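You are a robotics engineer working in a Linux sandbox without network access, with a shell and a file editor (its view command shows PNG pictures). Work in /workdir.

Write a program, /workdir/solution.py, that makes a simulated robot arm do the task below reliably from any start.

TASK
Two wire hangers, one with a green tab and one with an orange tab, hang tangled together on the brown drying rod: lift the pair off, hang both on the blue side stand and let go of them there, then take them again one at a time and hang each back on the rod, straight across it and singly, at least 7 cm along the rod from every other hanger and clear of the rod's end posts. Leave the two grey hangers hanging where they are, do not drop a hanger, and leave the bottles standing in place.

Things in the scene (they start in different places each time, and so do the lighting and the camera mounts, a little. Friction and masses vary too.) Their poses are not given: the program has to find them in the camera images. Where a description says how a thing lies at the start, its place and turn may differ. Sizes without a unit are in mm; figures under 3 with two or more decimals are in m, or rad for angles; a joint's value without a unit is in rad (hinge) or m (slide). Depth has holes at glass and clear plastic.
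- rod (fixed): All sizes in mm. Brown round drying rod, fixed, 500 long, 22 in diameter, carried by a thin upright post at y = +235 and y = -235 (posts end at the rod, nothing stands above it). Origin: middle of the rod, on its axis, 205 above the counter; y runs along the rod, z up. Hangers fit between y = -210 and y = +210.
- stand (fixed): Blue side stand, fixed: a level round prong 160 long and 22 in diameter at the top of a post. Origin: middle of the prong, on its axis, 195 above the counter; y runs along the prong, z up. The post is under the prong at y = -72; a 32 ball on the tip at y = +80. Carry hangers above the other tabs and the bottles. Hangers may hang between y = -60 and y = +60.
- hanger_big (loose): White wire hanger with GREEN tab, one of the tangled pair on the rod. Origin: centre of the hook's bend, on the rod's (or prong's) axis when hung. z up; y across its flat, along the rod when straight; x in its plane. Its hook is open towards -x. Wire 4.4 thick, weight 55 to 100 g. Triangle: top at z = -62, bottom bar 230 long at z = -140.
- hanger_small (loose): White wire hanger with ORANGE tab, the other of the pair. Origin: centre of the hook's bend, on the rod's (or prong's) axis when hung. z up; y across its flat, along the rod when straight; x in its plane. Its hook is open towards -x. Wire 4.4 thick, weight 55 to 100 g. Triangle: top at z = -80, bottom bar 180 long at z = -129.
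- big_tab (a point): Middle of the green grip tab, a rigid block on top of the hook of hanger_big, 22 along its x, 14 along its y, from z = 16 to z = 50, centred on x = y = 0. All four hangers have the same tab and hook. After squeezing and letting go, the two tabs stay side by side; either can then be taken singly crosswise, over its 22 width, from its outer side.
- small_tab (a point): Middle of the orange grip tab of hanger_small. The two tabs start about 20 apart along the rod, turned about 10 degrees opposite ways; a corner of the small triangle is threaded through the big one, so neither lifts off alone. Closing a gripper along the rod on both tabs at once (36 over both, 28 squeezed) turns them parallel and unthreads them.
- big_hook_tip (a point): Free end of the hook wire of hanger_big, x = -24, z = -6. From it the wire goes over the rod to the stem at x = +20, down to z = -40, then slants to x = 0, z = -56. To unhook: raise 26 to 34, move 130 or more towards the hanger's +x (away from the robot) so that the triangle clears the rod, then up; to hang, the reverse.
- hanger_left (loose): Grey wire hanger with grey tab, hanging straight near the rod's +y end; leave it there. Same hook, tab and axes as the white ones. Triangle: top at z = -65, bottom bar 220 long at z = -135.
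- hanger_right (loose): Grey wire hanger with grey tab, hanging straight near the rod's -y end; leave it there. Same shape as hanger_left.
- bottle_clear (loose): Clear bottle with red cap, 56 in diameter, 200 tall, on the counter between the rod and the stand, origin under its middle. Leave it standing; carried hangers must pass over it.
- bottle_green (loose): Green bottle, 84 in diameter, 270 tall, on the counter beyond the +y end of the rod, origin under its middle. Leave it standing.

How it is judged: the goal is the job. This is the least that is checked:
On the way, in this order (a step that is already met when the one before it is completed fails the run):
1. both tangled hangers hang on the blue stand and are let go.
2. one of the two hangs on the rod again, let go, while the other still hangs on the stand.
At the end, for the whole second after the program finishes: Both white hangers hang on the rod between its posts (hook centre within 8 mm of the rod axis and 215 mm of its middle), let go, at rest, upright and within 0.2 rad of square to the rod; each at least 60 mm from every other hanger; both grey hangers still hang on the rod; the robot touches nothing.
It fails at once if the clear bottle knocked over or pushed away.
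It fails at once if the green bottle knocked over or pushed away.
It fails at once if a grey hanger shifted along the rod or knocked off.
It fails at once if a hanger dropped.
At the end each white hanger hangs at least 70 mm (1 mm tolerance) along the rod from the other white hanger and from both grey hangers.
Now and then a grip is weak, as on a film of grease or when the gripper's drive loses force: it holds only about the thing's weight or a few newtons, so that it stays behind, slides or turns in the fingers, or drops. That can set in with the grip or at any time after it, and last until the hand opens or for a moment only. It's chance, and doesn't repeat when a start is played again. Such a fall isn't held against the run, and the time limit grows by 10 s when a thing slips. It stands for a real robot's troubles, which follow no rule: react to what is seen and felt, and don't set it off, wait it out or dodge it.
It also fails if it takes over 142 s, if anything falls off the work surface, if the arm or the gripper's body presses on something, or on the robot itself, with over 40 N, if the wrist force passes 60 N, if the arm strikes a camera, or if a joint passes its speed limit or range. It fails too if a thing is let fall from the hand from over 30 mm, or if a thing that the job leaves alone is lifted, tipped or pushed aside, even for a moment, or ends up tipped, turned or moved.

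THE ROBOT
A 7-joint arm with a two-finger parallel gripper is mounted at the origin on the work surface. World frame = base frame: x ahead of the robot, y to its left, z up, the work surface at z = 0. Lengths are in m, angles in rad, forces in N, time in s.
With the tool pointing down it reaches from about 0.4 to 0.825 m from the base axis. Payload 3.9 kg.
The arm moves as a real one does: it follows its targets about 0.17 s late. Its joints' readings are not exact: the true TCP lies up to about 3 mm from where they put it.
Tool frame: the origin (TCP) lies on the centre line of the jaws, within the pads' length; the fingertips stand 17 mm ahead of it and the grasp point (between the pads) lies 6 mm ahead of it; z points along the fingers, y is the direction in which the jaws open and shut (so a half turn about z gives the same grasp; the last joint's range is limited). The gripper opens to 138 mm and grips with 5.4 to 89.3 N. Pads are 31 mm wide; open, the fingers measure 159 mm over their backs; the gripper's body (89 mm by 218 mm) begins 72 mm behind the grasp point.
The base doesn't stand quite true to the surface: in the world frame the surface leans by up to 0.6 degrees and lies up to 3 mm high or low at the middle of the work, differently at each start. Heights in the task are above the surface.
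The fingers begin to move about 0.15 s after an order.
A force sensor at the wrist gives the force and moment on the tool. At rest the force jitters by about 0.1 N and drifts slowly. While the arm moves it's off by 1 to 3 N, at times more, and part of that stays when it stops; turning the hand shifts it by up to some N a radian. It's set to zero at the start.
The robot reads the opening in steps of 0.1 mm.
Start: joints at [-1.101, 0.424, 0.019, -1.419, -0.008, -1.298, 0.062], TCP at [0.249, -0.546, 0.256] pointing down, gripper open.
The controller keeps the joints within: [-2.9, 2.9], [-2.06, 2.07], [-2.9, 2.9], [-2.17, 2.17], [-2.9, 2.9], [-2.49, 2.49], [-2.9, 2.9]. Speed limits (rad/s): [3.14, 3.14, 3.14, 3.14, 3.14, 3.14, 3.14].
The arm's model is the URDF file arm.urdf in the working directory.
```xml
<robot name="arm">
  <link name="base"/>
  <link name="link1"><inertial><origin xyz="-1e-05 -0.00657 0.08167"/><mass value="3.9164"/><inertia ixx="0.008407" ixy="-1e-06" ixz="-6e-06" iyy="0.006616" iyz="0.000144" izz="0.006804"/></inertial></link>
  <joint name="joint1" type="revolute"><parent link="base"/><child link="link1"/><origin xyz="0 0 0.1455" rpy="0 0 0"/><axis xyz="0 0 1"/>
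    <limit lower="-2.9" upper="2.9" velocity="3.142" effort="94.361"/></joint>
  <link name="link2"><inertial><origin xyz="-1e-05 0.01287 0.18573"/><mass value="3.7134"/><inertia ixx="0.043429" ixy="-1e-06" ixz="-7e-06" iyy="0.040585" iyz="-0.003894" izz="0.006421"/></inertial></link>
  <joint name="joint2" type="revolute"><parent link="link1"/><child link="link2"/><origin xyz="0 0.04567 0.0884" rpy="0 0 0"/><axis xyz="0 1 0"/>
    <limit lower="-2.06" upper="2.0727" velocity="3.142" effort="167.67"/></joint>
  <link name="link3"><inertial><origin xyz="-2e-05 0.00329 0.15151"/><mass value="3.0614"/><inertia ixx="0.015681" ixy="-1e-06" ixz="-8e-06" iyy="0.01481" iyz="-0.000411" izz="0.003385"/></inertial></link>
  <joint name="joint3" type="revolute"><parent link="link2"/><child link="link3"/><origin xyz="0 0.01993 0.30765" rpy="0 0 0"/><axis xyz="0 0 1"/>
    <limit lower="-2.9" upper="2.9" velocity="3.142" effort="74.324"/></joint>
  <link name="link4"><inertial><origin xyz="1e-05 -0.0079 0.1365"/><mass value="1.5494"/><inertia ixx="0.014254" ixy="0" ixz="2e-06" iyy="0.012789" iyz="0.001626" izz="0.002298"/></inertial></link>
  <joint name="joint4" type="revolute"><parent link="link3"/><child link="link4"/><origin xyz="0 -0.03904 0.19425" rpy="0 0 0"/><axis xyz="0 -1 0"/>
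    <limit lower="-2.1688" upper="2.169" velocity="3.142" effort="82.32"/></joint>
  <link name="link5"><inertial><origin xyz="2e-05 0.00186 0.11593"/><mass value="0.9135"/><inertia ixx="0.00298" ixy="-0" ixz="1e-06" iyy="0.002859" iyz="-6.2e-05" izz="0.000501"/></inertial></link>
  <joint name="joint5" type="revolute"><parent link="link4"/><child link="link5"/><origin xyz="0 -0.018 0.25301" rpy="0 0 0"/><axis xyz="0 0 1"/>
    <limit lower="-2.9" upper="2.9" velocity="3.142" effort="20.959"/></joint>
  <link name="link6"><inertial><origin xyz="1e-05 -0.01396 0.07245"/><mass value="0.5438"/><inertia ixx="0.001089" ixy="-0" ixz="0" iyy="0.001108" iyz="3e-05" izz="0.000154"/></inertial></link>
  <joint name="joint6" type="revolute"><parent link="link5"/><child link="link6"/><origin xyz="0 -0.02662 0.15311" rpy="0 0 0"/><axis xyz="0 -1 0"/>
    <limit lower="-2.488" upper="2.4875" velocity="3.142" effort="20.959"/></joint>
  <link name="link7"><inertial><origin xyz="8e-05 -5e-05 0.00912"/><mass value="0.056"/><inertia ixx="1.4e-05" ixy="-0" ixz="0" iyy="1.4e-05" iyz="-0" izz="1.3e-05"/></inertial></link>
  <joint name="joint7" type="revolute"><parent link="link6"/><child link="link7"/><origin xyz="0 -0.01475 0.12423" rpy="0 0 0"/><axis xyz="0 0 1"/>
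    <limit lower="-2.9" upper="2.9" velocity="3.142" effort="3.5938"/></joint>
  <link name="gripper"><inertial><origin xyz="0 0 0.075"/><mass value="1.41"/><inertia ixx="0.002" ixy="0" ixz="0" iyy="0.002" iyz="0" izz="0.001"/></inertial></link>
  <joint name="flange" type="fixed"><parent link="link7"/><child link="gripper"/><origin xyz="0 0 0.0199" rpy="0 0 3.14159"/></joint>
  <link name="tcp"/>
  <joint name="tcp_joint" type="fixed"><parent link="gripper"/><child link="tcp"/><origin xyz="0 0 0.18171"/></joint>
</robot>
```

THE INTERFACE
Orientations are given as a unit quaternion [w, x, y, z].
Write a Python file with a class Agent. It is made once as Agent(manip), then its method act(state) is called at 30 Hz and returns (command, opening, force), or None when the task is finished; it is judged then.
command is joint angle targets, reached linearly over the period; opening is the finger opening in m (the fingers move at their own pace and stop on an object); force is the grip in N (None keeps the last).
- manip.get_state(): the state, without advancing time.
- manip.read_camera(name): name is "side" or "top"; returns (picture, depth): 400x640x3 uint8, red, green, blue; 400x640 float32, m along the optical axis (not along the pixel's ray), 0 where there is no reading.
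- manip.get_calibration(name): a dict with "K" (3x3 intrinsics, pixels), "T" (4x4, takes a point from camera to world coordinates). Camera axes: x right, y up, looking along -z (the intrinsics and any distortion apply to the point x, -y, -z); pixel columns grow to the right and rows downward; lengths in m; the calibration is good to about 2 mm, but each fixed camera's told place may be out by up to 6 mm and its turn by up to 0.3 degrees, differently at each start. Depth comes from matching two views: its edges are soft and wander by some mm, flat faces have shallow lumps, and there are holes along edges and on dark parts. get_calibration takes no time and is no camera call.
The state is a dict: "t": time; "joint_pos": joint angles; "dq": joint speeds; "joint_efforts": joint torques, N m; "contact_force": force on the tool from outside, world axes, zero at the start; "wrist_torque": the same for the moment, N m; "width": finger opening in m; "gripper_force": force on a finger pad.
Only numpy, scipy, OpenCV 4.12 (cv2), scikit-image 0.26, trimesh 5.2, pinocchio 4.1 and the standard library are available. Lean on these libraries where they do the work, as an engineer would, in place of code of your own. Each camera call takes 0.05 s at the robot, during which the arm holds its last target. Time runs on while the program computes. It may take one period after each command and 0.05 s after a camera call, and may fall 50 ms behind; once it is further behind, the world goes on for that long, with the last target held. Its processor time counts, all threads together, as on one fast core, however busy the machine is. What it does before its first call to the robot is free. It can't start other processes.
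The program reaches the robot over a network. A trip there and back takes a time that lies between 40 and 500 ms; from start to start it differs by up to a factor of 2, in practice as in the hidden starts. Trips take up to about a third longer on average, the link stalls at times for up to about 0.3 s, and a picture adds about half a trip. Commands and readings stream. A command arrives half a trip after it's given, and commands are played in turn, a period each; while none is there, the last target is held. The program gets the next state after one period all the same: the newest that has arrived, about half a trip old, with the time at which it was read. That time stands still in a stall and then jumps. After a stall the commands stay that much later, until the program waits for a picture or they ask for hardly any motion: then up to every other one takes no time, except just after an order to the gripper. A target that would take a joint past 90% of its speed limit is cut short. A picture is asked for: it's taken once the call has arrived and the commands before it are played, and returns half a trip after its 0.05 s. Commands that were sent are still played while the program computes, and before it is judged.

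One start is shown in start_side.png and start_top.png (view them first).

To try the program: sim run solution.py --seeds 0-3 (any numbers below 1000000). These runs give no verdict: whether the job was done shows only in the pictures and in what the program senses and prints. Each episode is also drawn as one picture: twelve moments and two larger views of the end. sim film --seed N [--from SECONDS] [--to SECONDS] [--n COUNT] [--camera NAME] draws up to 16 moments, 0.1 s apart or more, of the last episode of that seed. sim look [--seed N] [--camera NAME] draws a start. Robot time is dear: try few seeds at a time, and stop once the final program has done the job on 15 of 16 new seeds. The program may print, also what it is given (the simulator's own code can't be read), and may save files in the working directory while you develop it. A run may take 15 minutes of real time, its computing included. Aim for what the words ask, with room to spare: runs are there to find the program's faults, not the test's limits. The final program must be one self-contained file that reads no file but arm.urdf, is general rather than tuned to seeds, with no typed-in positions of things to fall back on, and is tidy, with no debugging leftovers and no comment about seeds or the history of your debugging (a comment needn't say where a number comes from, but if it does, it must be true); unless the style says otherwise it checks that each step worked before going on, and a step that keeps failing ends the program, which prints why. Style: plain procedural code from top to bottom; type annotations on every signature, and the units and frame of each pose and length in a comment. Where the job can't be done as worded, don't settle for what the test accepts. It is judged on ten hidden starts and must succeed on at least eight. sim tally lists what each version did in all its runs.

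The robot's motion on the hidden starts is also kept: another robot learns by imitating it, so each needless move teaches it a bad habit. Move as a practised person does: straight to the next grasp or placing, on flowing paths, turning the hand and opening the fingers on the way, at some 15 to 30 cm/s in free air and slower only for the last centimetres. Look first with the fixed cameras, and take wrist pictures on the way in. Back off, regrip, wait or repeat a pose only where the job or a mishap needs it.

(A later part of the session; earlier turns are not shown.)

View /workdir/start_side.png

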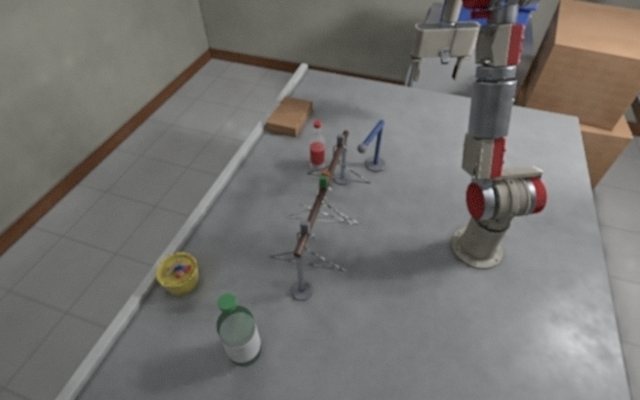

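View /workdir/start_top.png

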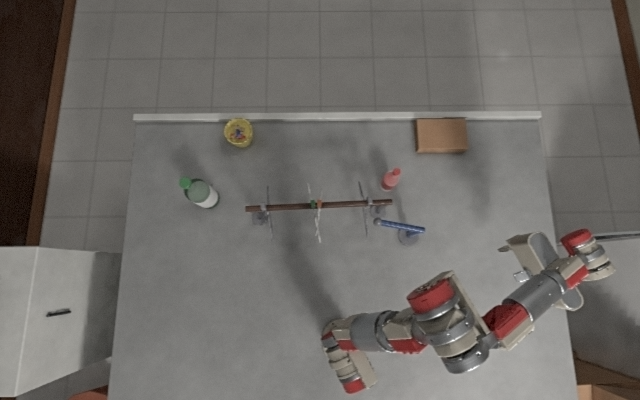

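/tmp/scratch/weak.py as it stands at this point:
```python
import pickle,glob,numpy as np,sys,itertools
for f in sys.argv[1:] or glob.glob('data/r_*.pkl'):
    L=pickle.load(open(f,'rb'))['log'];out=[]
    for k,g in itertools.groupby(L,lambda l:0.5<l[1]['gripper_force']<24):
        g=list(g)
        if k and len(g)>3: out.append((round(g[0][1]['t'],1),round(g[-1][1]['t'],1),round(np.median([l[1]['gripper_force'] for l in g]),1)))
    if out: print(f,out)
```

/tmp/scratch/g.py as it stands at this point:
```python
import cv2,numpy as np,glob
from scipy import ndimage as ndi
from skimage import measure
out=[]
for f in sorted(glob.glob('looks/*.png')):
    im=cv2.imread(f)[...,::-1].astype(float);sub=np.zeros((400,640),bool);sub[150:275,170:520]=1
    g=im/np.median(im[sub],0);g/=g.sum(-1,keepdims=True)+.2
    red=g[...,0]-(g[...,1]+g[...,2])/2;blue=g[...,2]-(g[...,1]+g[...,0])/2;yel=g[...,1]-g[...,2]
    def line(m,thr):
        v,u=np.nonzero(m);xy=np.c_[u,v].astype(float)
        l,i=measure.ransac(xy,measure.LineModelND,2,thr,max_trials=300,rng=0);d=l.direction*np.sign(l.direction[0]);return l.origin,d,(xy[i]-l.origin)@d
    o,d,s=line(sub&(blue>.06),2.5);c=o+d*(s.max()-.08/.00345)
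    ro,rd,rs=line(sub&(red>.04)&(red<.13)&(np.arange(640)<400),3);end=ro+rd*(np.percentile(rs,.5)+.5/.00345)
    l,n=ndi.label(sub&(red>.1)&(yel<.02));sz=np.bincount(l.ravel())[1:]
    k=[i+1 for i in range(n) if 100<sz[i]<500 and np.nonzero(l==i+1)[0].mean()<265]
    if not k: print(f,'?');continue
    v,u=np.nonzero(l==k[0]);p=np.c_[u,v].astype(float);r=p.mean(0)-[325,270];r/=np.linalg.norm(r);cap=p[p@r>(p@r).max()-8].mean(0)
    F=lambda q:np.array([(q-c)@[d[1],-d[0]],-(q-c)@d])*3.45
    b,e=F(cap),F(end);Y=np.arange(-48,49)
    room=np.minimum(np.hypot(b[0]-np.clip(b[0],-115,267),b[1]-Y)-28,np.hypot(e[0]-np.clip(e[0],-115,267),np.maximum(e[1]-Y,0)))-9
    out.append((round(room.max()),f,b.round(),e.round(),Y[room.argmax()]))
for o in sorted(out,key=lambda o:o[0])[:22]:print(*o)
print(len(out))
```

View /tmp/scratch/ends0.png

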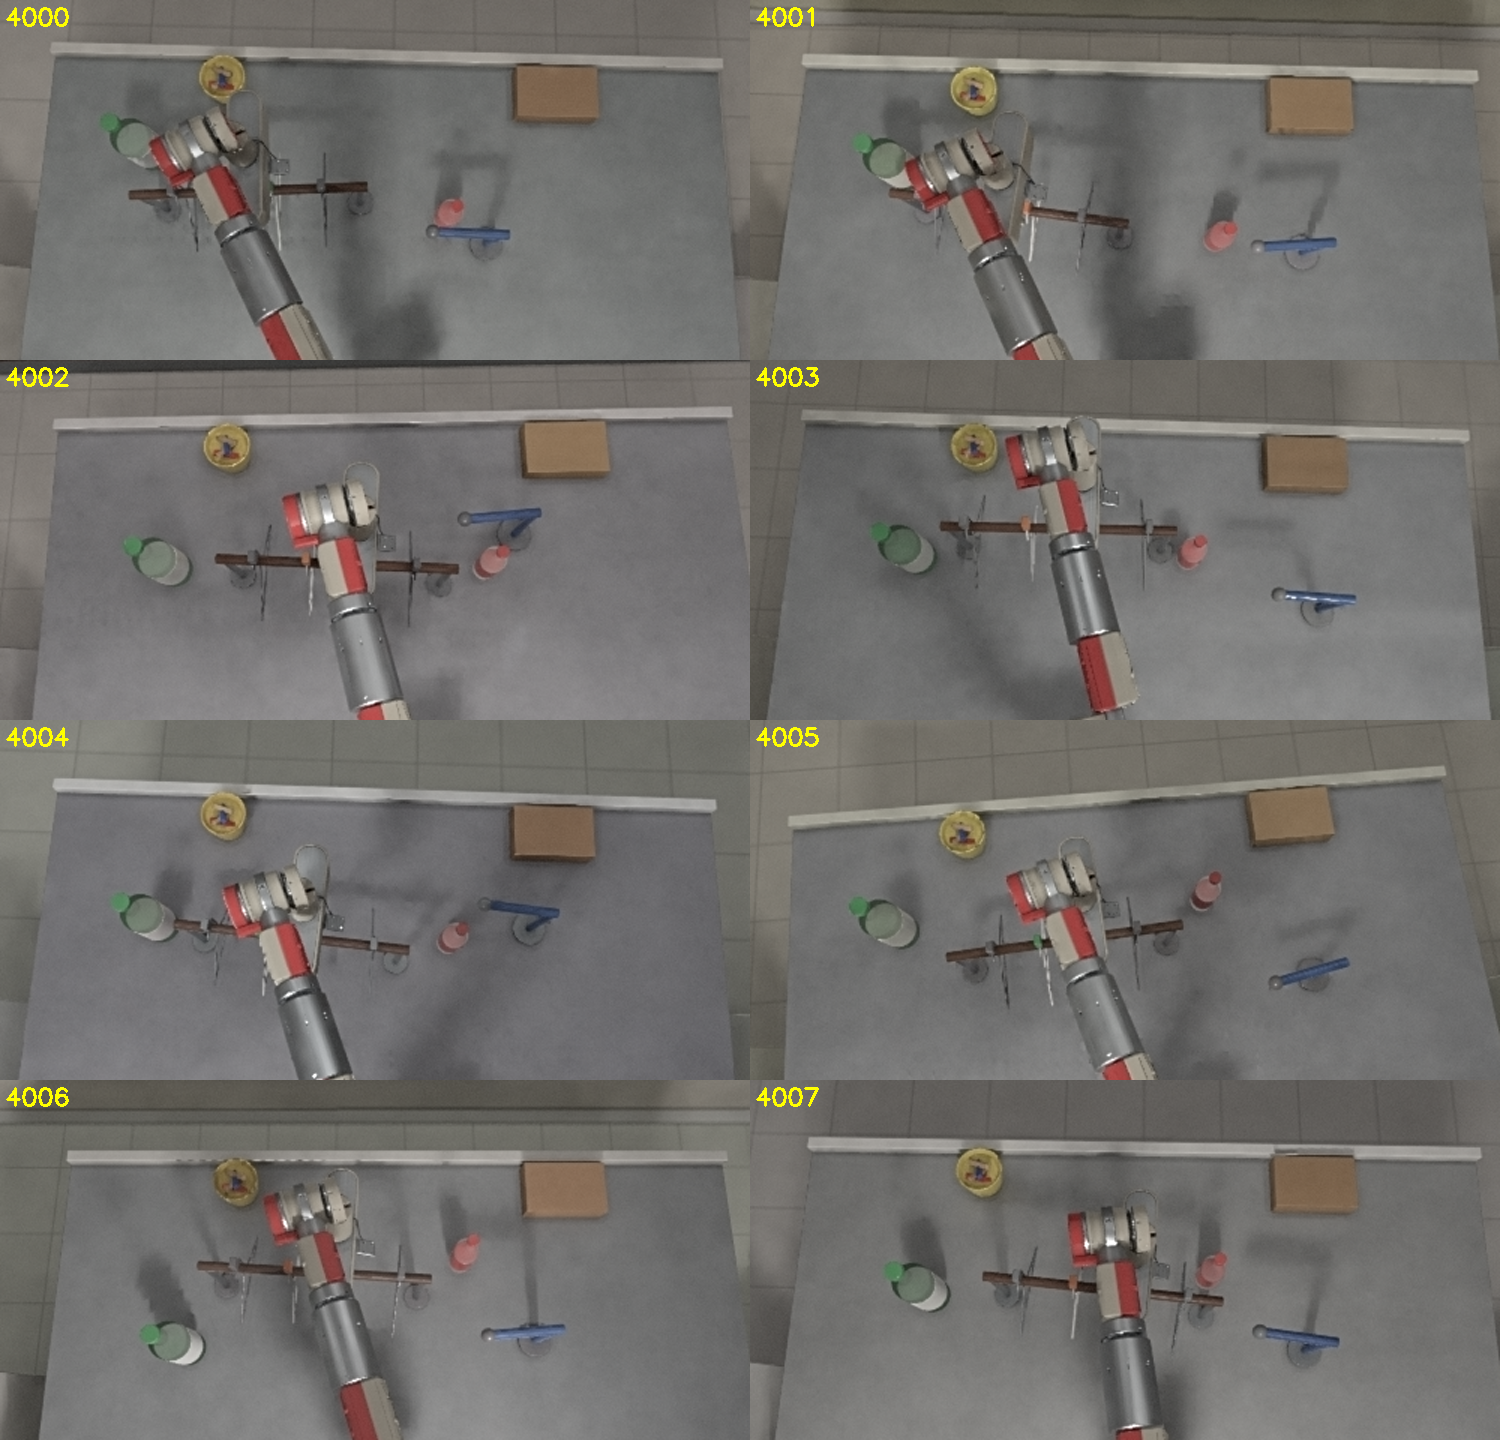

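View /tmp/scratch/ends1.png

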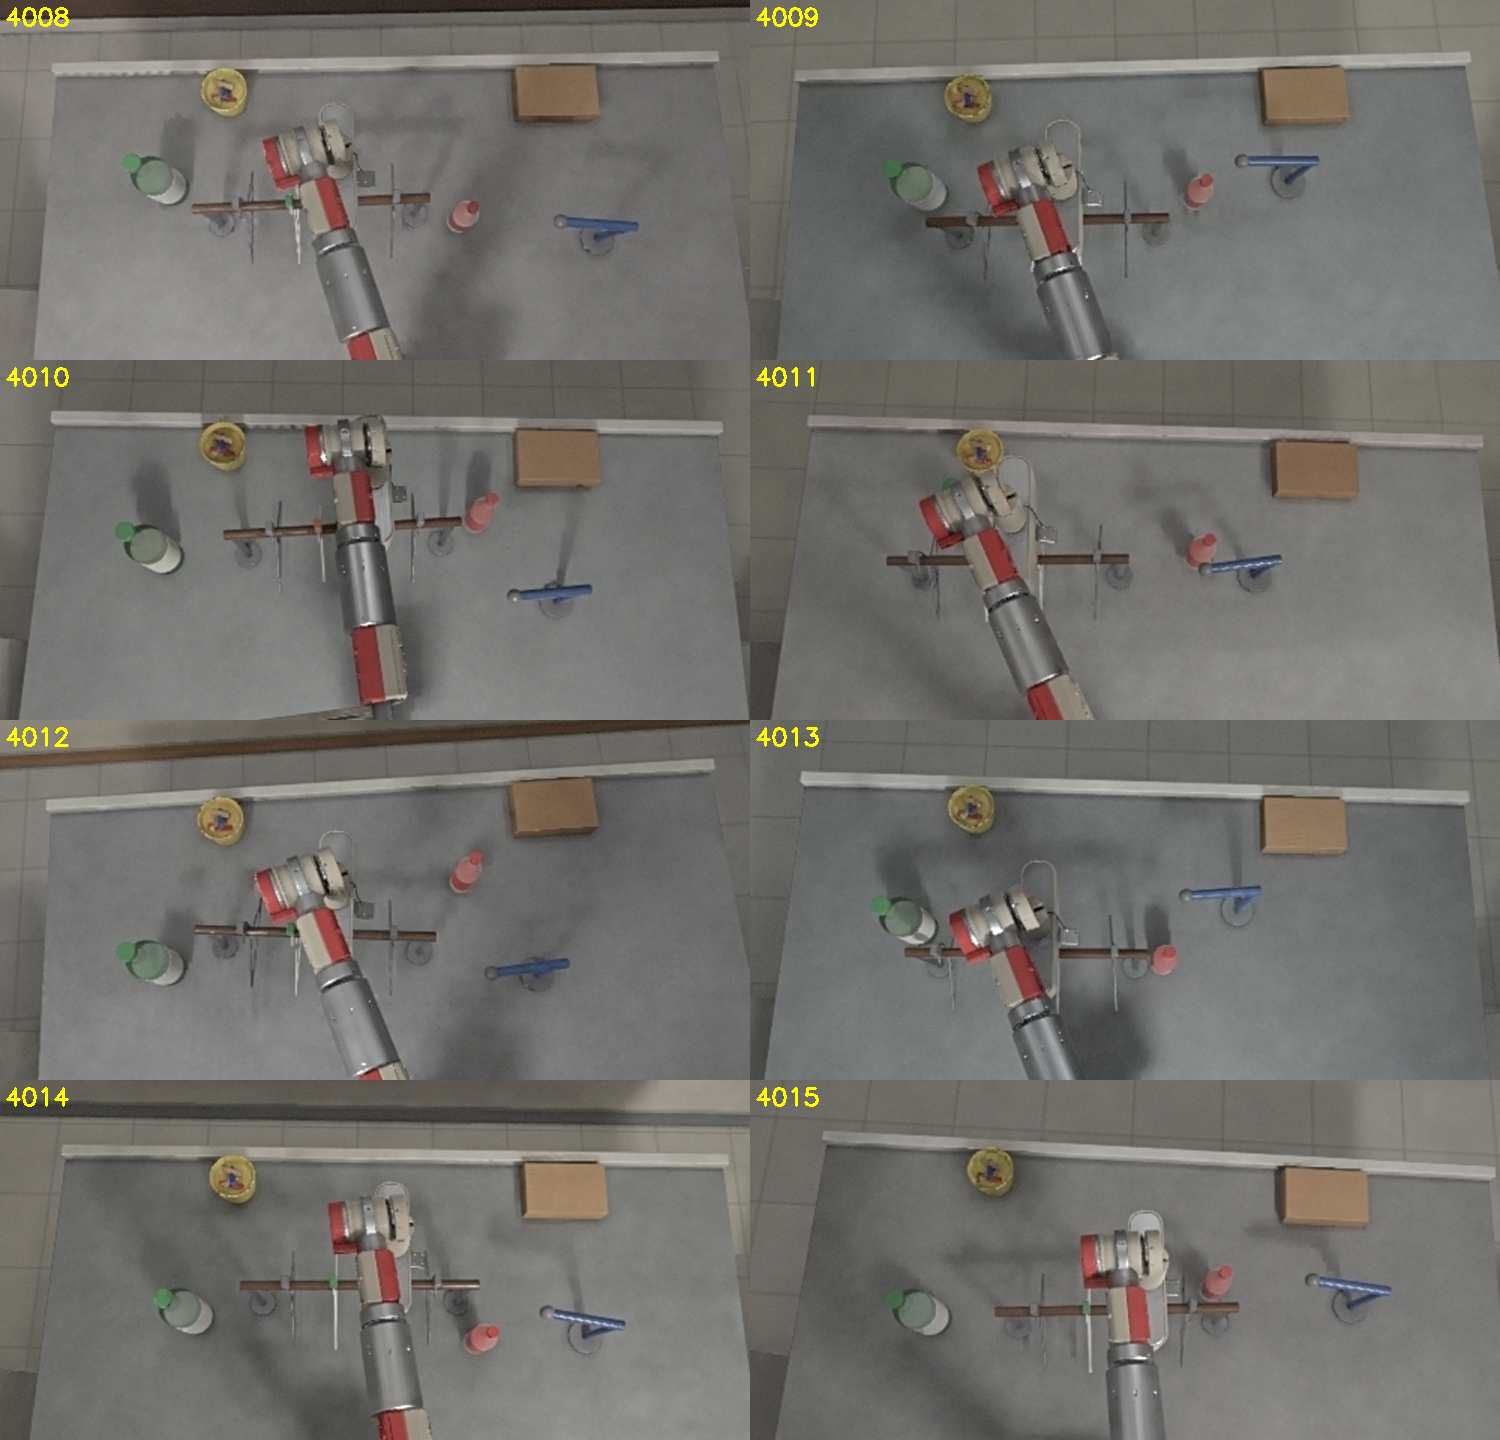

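```bash
cd /workdir && sim film --seed 4011 --from 0 --to 42 --n 16 --camera side; cat /tmp/scratch/grab.py /tmp/scratch/c.py /tmp/scratch/map.txt; ls -la /tmp/scratch/solution.py
```

```text
picture: /workdir/pics/part_2_4011.png
import numpy as np, pickle, time, os, glob
class Agent:
    def __init__(s, m):
        s.m=m
        d={'s0':m.get_state()}
        for n in ('top','side'):
            d[n]=[m.read_camera(n) for _ in range(3)]
            d[n+'_cal']=m.get_calibration(n)
        d['s1']=m.get_state()
        k=len(glob.glob('data/g*.pkl'))
        pickle.dump(d,open('data/g_%d.pkl'%int(abs(d['top_cal']['T'][0][3])*1e7),'wb'))
        print(d['s0'],d['s1']['t'],d['top_cal'],d['side_cal'])
    def act(s,st): return None
import pickle,cv2,numpy as np,sys
from solution import *
class M:
    def __init__(s,L): s.L=L
    def get_calibration(s,n): return s.L[n+'_cal']
    def read_camera(s,n): return s.L['pics'][0 if n=='top' else 1][2:4]
def load(f):
    L=pickle.load(open(f'data/r_{f}.pkl','rb'));return L,*find_scene(M(L))
if __name__=='__main__':
  rows=[]
  for f in sys.argv[2:]:
    L,sc,pl=load(f);a=[]
    for t,c,im,dep,st in L['pics'][2:9]:
        cam=getattr(sc,c)
        uv=project(cam,tool_pose(st['joint_pos']).translation-[0,0,.08])[0]
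        x=cv2.getRectSubPix(im,(90,110),(float(round(uv[0])),float(round(uv[1]))))
        x=cv2.resize(x,None,fx=3,fy=3,interpolation=cv2.INTER_CUBIC)[...,::-1].copy();cv2.putText(x,'%.1f'%st['t'],(5,20),0,.6,(0,255,255));a.append(x)
    rows.append(np.hstack(a))
  cv2.imwrite(sys.argv[1],np.vstack(rows))

3000: g2587535
3001: g2494761
3002: g2644659
3003: g2473600
3004: g2491909
3005: g2634629
3006: g2657035
3007: g2437951
3008: g2701918
3009: g2655640
3010: g2811628
3011: g2384023
3012: g2747382
3013: g2618612
3014: g2861760
3015: g2789450
21: 2853783
138: 2597233
118: 2533299
173: 2659049
175: 2386100
20: 2651843
1: 2527532
-rw-r--r-- 1 agent agent 45926 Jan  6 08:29 /tmp/scratch/solution.py
```

View /workdir/pics/part_2_4011.png

```bash
cd /workdir && mkdir -p data && cat > grab2.py <<'E'
import pickle
class Agent:
    def __init__(s,m):
        L={'pics':[]}
        for n in('top','side'):
            L[n+'_cal']=m.get_calibration(n);L['pics'].append(('',n,*m.read_camera(n),m.get_state()))
        k='g%d'%int(abs(L['top_cal']['T'][0][3])*1e7);pickle.dump(L,open(f'data/r_{k}.pkl','wb'));print(k)
    def act(s,st): return None
E
sim run grab2.py --seeds 4000-4015 > /tmp/scratch/o.txt 2>&1; mv data/* /tmp/scratch/data/; rmdir data; mv grab2.py /tmp/scratch/
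cd /tmp/scratch; python3 - <<'E'
import re
t=open('o.txt').read()
open('map4.txt','w').write('\n'.join(f'{a}: {b}' for a,b in re.findall(r'seed (\d+): ran.*?printed:\s+(g\d+)',t,re.S)))
E
cp /workdir/solution.py .; python3 clr.py map4.txt
```

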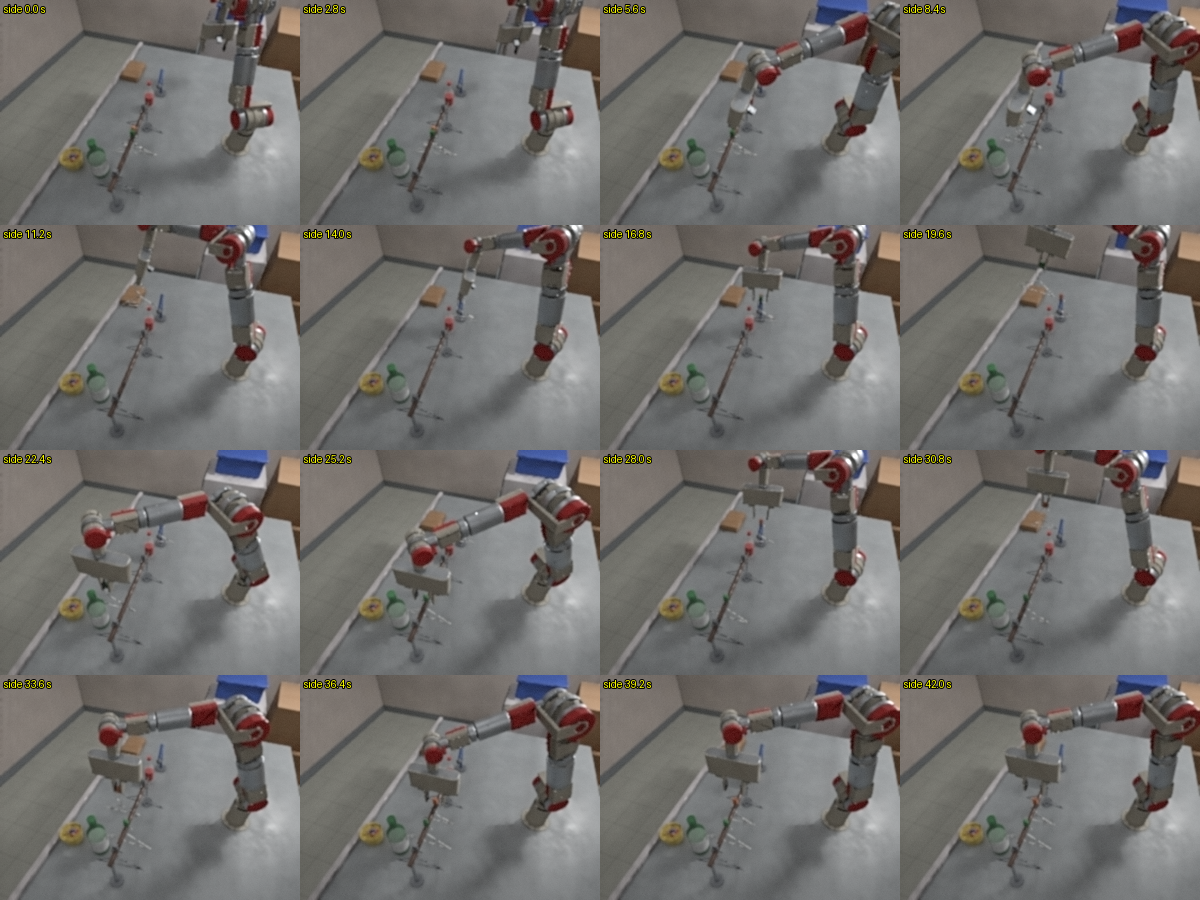

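```text
4000 rod [496. 292.] stand [ 417. -175.] bot [55. 32.  4.] greys [-148.  154.] (-28, 0.0, 32) [(24, 'fing', 'bottle', 13.1), (24, 'load', 'bottle', 14.3)]
4001 rod [484. 271.] stand [ 425. -329.] bot [ 41. 136.   2.] greys [-151.  176.] (0, 0.0, 61) [(37, 'load', 'grey', 27.8), (42, 'cam', 'grey', 30.5)]
4002 rod [481. 128.] stand [ 579. -222.] bot [-80.  16.   1.] greys [-155.  172.] (-30, 0.15, 30) [(21, 'load', 'bottle', 12.8), (31, 'fing', 'bottle', 11.3)]
4003 rod [560. 176.] stand [ 430. -373.] bot [103. 254.  -0.] greys [-185.  196.] (0, 0.0, 61) [(24, 'load', 'grey', 27.1), (48, 'cam', 'grey', 29.9)]
4004 rod [477. 202.] stand [ 555. -290.] bot [-61. 127.   2.] greys [-170.  177.] (0, 0.0, 61) [(43, 'cam', 'grey', 28.9), (43, 'fing', 'grey', 2.1)]
4005 rod [481. 156.] stand [ 371. -357.] bot [253. 135.   1.] greys [-147.  156.] (0, 0.0, 61) [(22, 'load', 'grey', 26.2), (41, 'cam', 'grey', 28.9)]
4006 rod [532. 188.] stand [ 405. -261.] bot [205.  85.  -2.] greys [-181.  168.] (0, 0.0, 57) [(27, 'load', 'grey', 25.4), (42, 'load', 'bottle', 13.7)]
4007 rod [485.  89.] stand [ 392. -316.] bot [140. 177.   3.] greys [-171.  176.] (0, 0.0, 61) [(30, 'load', 'grey', 24.6), (43, 'cam', 'grey', 27.7)]
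4008 rod [487. 177.] stand [ 430. -426.] bot [ 19. 269.   5.] greys [-174.  154.] (0, 0.0, 61) [(26, 'load', 'grey', 6.4), (42, 'cam', 'grey', 30.0)]
4009 rod [470. 191.] stand [ 584. -302.] bot [-46. 163.  -2.] greys [-161.  152.] (0, 0.0, 61) [(41, 'cam', 'grey', 29.0), (48, 'fing', 'grey', 2.2)]
4010 rod [553.  95.] stand [ 422. -339.] bot [211.  97.  -1.] greys [-153.  155.] (0, 0.0, 61) [(26, 'load', 'grey', 25.4), (41, 'cam', 'grey', 28.5)]
4011 rod [508. 290.] stand [ 516. -200.] bot [59. 63.  1.] greys [-180.  188.] (-12, 0.0, 47) [(3, 'load', 'green', 17.2), (17, 'fing', 'green', 17.7)]
4012 rod [479. 173.] stand [ 381. -266.] bot [250.  69.  -0.] greys [-159.  151.] (-10, 0.0, 51) [(29, 'load', 'grey', 25.5), (41, 'cam', 'grey', 28.6)]
4013 rod [425. 223.] stand [ 568. -182.] bot [-121.  130.    1.] greys [-175.  183.] (0, 0.0, 61) [(45, 'cam', 'grey', 28.0), (45, 'fing', 'grey', 2.1)]
4014 rod [506.  86.] stand [ 441. -391.] bot [-62. 194.   4.] greys [-154.  158.] (0, 0.0, 61) [(27, 'load', 'grey', 6.1), (41, 'cam', 'grey', 28.3)]
4015 rod [448.  70.] stand [ 530. -416.] bot [-10. 264.   2.] greys [-150.  169.] (0, 0.0, 61) [(41, 'cam', 'grey', 28.3), (49, 'load', 'grey', 5.9)]
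```

```bash
cd /workdir && sim film --seed 4011 --from 21.4 --to 24.4 --n 16 --camera side; ls /tmp/scratch/looks | wc -l; ls /tmp/scratch/looks | head -3; cat /tmp/scratch/l.py; cat /tmp/scratch/sweep.py; cd /tmp/scratch; cat > gb.py <<'E'
from c import *
import glob
np.set_printoptions(precision=0,suppress=True,linewidth=200)
for f in sorted(glob.glob('data/r_*.pkl')):
    try: L,sc,pl=load(f[7:-4])
    except Exception as e: print(f,e);continue
    v=make_view(sc.top,*L['pics'][0][2:4]);gm=between_heights(v,sc.counter,.255,.28)&(tint(v.colour,1)>.05)&(v.points[...,1]>.2);gb=np.median(v.points[gm],0)
    R=sc.bars['rod']
    print(f[7:-4],gm.sum(),gb*1e3,apply(R.inverse(),gb)*1e3,R.translation[:2]*1e3,round(pin.rpy.matrixToRpy(R.rotation)[2],2),round((pl['green'].y+pl['orange'].y)*500),np.array(sc.greys)*1e3)
E
python3 gb.py
```

```text
picture: /workdir/pics/part_3_4011.png
80
100.png
101.png
102.png
import pickle,numpy as np,sys
from v1 import fk
np.set_printoptions(precision=1,suppress=True,linewidth=200)
L=pickle.load(open(sys.argv[1],'rb'))
a,b,k=float(sys.argv[2]),float(sys.argv[3]),int(sys.argv[4])
for i,(tag,st,q,o) in enumerate(L['log']):
    if a<=st['t']<=b and i%k==0:
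        print(tag,'%.2f'%st['t'],fk(q).translation*1e3,fk(st['joint_pos']).translation*1e3,st['contact_force'],st['wrist_torque']*100,o,'%.1f %.1f'%(st['width']*1e3,st['gripper_force']))
# kinematic dry run of the whole job on extreme layouts, with perception and fingers stubbed
import solution as S,numpy as np,itertools
from solution import *
q0=np.array([-1.101, 0.424, 0.019, -1.419, -0.008, -1.298, 0.062])
S.look=lambda *a:None;S.find_slip=lambda *a:frame();S.match_hung=lambda *a:(0,0);S.is_seen_at=lambda *a:True;S.has_moved=lambda *a:False
def close(r,w):
    r.opening=0;r.state['width']=w;yield from wait(r,.6);return True
S.close_on=close
rng=np.random.default_rng(0);res=[]
for rx,ry,sx,sy in itertools.product((.43,.62),(.05,.27),(.36,.61),(-.19,-.43)):
  for k in range(4):
    c=np.zeros(3);rod=bar_pose(c,np.array([rx,ry,(-.2,.2)[k%2]]),.205);st=bar_pose(c,np.array([sx,sy,(-.25,.25)[k//2]]),.195)
    py=rng.choice([-.07,.07]);pl={'green':Place('rod',py+.01),'orange':Place('rod',py-.01)}
    sc=Scene(None,None,c,{'rod':rod,'stand':st},(-.17,.17),apply(st,[.1,rng.choice([-.01,.02,.2]),0]),None)
    S.find_scene=lambda m:(sc,pl);S.find_hung=lambda *a:pl;S.print=lambda *a:None
    class M:
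        def get_state(s):return r.state
    r=Robot(M(),dict(joint_pos=q0,width=.1,gripper_force=30,t=0),q0,tool_pose(q0),.07);Q=[];err=0
    try:
        for q,o,f in do_job(r): r.state['joint_pos']=q;Q.append(q);err=max(err,np.linalg.norm(tool_pose(q).translation-r.pose.translation))
        Q=np.array(Q);res.append([*abs(Q).max(0),abs(np.diff(Q,axis=0)).max()*30,-abs(Q[:,3]).min(),err*1e3])
    except JobFailed as e: print(rx,ry,sx,sy,k,len(Q),e)
print(np.max(res,0).round(2),len(res))
2314747 85 [396. 545. 271.] [-93. 284.  63.] [472. 257.] -0.06 35 [-165.  173.]
2386100 70 [485. 530. 266.] [-130.  334.   61.] [577. 183.] -0.11 -18 [-188.  163.]
2426492 62 [565. 473. 264.] [-21. 392.  62.] [542.  81.] -0.11 46 [-159.  158.]
2460658 81 [440. 548. 273.] [-181.  461.   64.] [569.  70.] -0.11 -35 [-154.  188.]
2463754 64 [595. 521. 267.] [ 95. 263.  66.] [482. 265.] -0.07 -31 [-178.  180.]
2501164 67 [456. 481. 270.] [-121.  349.   62.] [543. 122.] -0.1 24 [-146.  155.]
2501487 82 [409. 538. 271.] [-130.  316.   64.] [507. 211.] -0.1 7 [-185.  177.]
2504676 69 [585. 567. 264.] [ 51. 493.  61.] [483.  83.] -0.1 -12 [-169.  160.]
2512363 71 [526. 510. 267.] [ 65. 339.  63.] [472. 169.] 0.03 48 [-171.  180.]
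2513671 79 [497. 466. 270.] [-75. 360.  62.] [552. 103.] -0.06 -14 [-152.  148.]
2515986 75 [568. 570. 265.] [ -8. 336.  61.] [549. 235.] -0.08 -27 [-145.  161.]
2516921 87 [436. 523. 268.] [-50. 460.  63.] [496.  64.] 0.02 -8 [-162.  184.]
2527532 91 [546. 482. 267.] [133. 393.  62.] [456.  77.] 0.11 -6 [-158.  193.]
2533299 67 [602. 567. 269.] [ 26. 372.  61.] [550. 198.] -0.07 -45 [-179.  179.]
2542129 68 [609. 508. 266.] [ 17. 334.  61.] [579. 174.] -0.04 -47 [-173.  177.]
2544780 80 [498. 482. 270.] [ 45. 408.  63.] [455.  74.] 0.0 6 [-159.  169.]
2589015 90 [392. 524. 273.] [-154.  413.   63.] [497.  96.] -0.12 41 [-173.  182.]
2589486 82 [406. 541. 266.] [-165.  381.   63.] [533. 145.] -0.1 36 [-191.  187.]
2597233 75 [500. 536. 266.] [ 94. 391.  63.] [448. 136.] 0.11 8 [-143.  155.]
2651843 82 [491. 531. 262.] [-15. 443.  58.] [509.  87.] 0.01 -42 [-160.  154.]
2658697 91 [510. 551. 266.] [-16. 353.  62.] [556. 201.] 0.09 5 [-190.  149.]
2659049 77 [506. 499. 269.] [ 44. 413.  62.] [462.  86.] -0.0 13 [-180.  192.]
2667995 82 [397. 515. 268.] [-183.  339.   60.] [544. 160.] -0.1 24 [-164.  180.]
2721976 95 [419. 536. 268.] [-93. 427.  62.] [477. 103.] -0.08 -34 [-182.  175.]
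2760927 76 [404. 498. 272.] [-119.  369.   63.] [511. 125.] -0.03 -10 [-149.  191.]
2779650 71 [596. 535. 265.] [ 49. 450.  62.] [576.  83.] 0.07 -9 [-182.  174.]
2836184 77 [468. 561. 270.] [-149.  341.   64.] [596. 212.] -0.06 45 [-142.  154.]
2853783 80 [506. 520. 267.] [-51. 414.  62.] [515. 103.] -0.1 57 [-164.  160.]
2875552 77 [458. 522. 272.] [-36. 354.  64.] [462. 167.] -0.09 -35 [-175.  184.]
2882145 80 [561. 531. 265.] [-18. 425.  60.] [566. 106.] -0.03 13 [-167.  171.]
g2357330 83 [389. 502. 270.] [-161.  304.   63.] [532. 188.] -0.06 -20 [-181.  168.]
g2368819 77 [572. 563. 267.] [113. 401.  63.] [481. 156.] 0.06 -13 [-147.  156.]
g2384023 89 [503. 533. 268.] [ -9. 379.  64.] [516. 154.] 0.01 -47 [-176.  162.]
g2406435 68 [520. 529. 268.] [ -2. 435.  63.] [553.  95.] 0.07 29 [-153.  155.]
g2437951 90 [450. 561. 267.] [-78. 431.  64.] [545. 132.] 0.04 21 [-192.  167.]
g2473600 68 [539. 562. 261.] [ -1. 439.  60.] [560. 123.] 0.04 22 [-152.  190.]
g2489889 72 [427. 503. 264.] [ 15. 433.  62.] [448.  70.] 0.08 -29 [-150.  169.]
g2491909 89 [516. 550. 267.] [ 71. 347.  61.] [453. 201.] 0.02 -34 [-163.  194.]
g2494761 78 [499. 513. 271.] [-64. 402.  64.] [585. 115.] 0.05 26 [-143.  189.]
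g2528985 82 [523. 524. 263.] [-34. 348.  62.] [560. 176.] 0.01 2 [-185.  196.]
g2587535 67 [525. 469. 265.] [-31. 348.  59.] [532. 120.] -0.07 -32 [-175.  147.]
g2593240 85 [452. 533. 267.] [-61. 357.  62.] [479. 173.] -0.09 29 [-159.  151.]
g2595672 88 [500. 498. 267.] [-22. 409.  62.] [485.  89.] -0.09 -25 [-171.  176.]
g2618612 76 [475. 530. 268.] [-24. 491.  61.] [461.  38.] -0.08 -22 [-165.  177.]
g2623725 92 [458. 474. 268.] [-41. 389.  64.] [506.  86.] 0.02 -23 [-154.  158.]
g2631338 71 [503. 511. 263.] [ 84. 285.  61.] [425. 223.] 0.02 -40 [-175.  183.]
g2634629 85 [497. 512. 271.] [  6. 455.  64.] [513.  58.] 0.05 34 [-181.  159.]
g2644659 82 [450. 553. 268.] [-50. 325.  62.] [492. 227.] -0.02 39 [-171.  187.]
g2645834 76 [565. 532. 263.] [ 87. 353.  62.] [487. 177.] 0.03 -38 [-174.  154.]
g2651701 81 [510. 523. 268.] [  4. 397.  63.] [481. 128.] -0.06 -27 [-155.  172.]
g2655640 84 [446. 529. 266.] [-55. 517.  61.] [443.  10.] -0.11 57 [-139.  198.]
g2657035 80 [509. 557. 269.] [  3. 375.  63.] [492. 182.] -0.04 -8 [-142.  158.]
g2701918 80 [390. 544. 262.] [-56. 356.  61.] [469. 192.] 0.06 27 [-145.  167.]
g2711184 76 [569. 491. 266.] [ 95. 301.  62.] [470. 191.] -0.01 16 [-161.  152.]
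g2719553 80 [595. 555. 269.] [ 80. 295.  62.] [484. 271.] -0.11 5 [-151.  176.]
g2727732 73 [522. 537. 265.] [ 18. 337.  60.] [477. 202.] -0.08 -4 [-170.  177.]
g2747382 83 [423. 524. 267.] [-111.  480.   63.] [519.  40.] -0.03 17 [-150.  163.]
g2789450 82 [561. 509. 268.] [ 72. 329.  63.] [475. 184.] -0.04 33 [-166.  184.]
g2808299 80 [618. 568. 264.] [137. 268.  61.] [496. 292.] 0.06 -23 [-148.  154.]
g2811628 66 [530. 563. 265.] [-37. 403.  62.] [529. 158.] -0.09 -25 [-163.  193.]
g2858690 80 [641. 391. 267.] [136.  95.  63.] [508. 290.] 0.04 -26 [-180.  188.]
g2861760 87 [539. 509. 264.] [ 22. 497.  61.] [575.  12.] 0.12 35 [-155.  165.]
```

View /workdir/pics/part_3_4011.png

```bash
cd /tmp/scratch; python3 - <<'E'
import cv2,glob,numpy as np
fs=sorted(glob.glob('looks/*.png'));print(cv2.imread(fs[0]).shape)
ims=[]
for f in fs:
    im=cv2.imread(f);s=im.shape[1]/640
    t=cv2.resize(im[int(100*s):int(260*s),int(100*s):int(380*s)],(210,120));cv2.putText(t,f[6:-4],(2,14),0,.5,(0,255,255));ims.append(t)
cv2.imwrite('a.png',np.vstack([np.hstack(ims[i:i+8]) for i in range(0,80,8)]))
E
```

View /tmp/scratch/a.png

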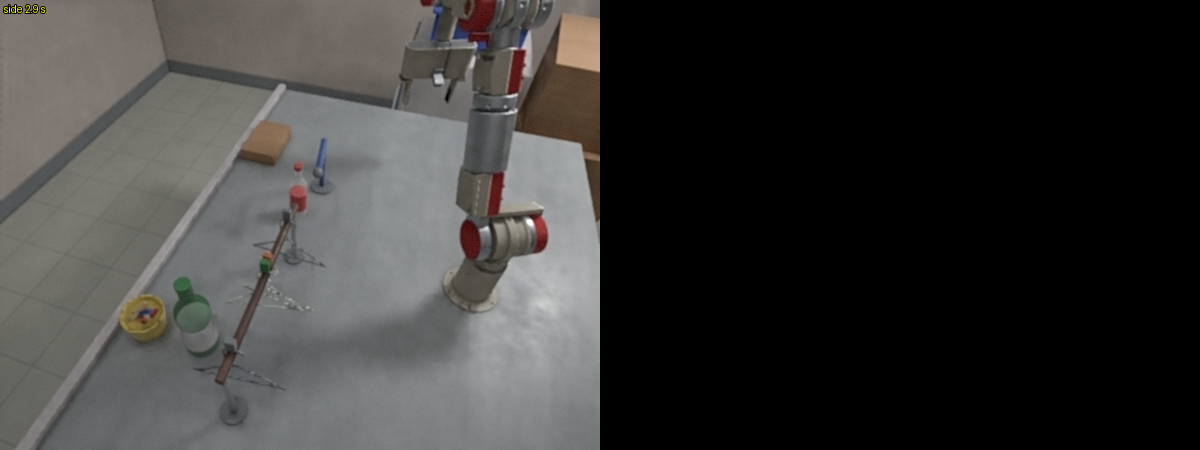

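```text
(400, 640, 3)
```

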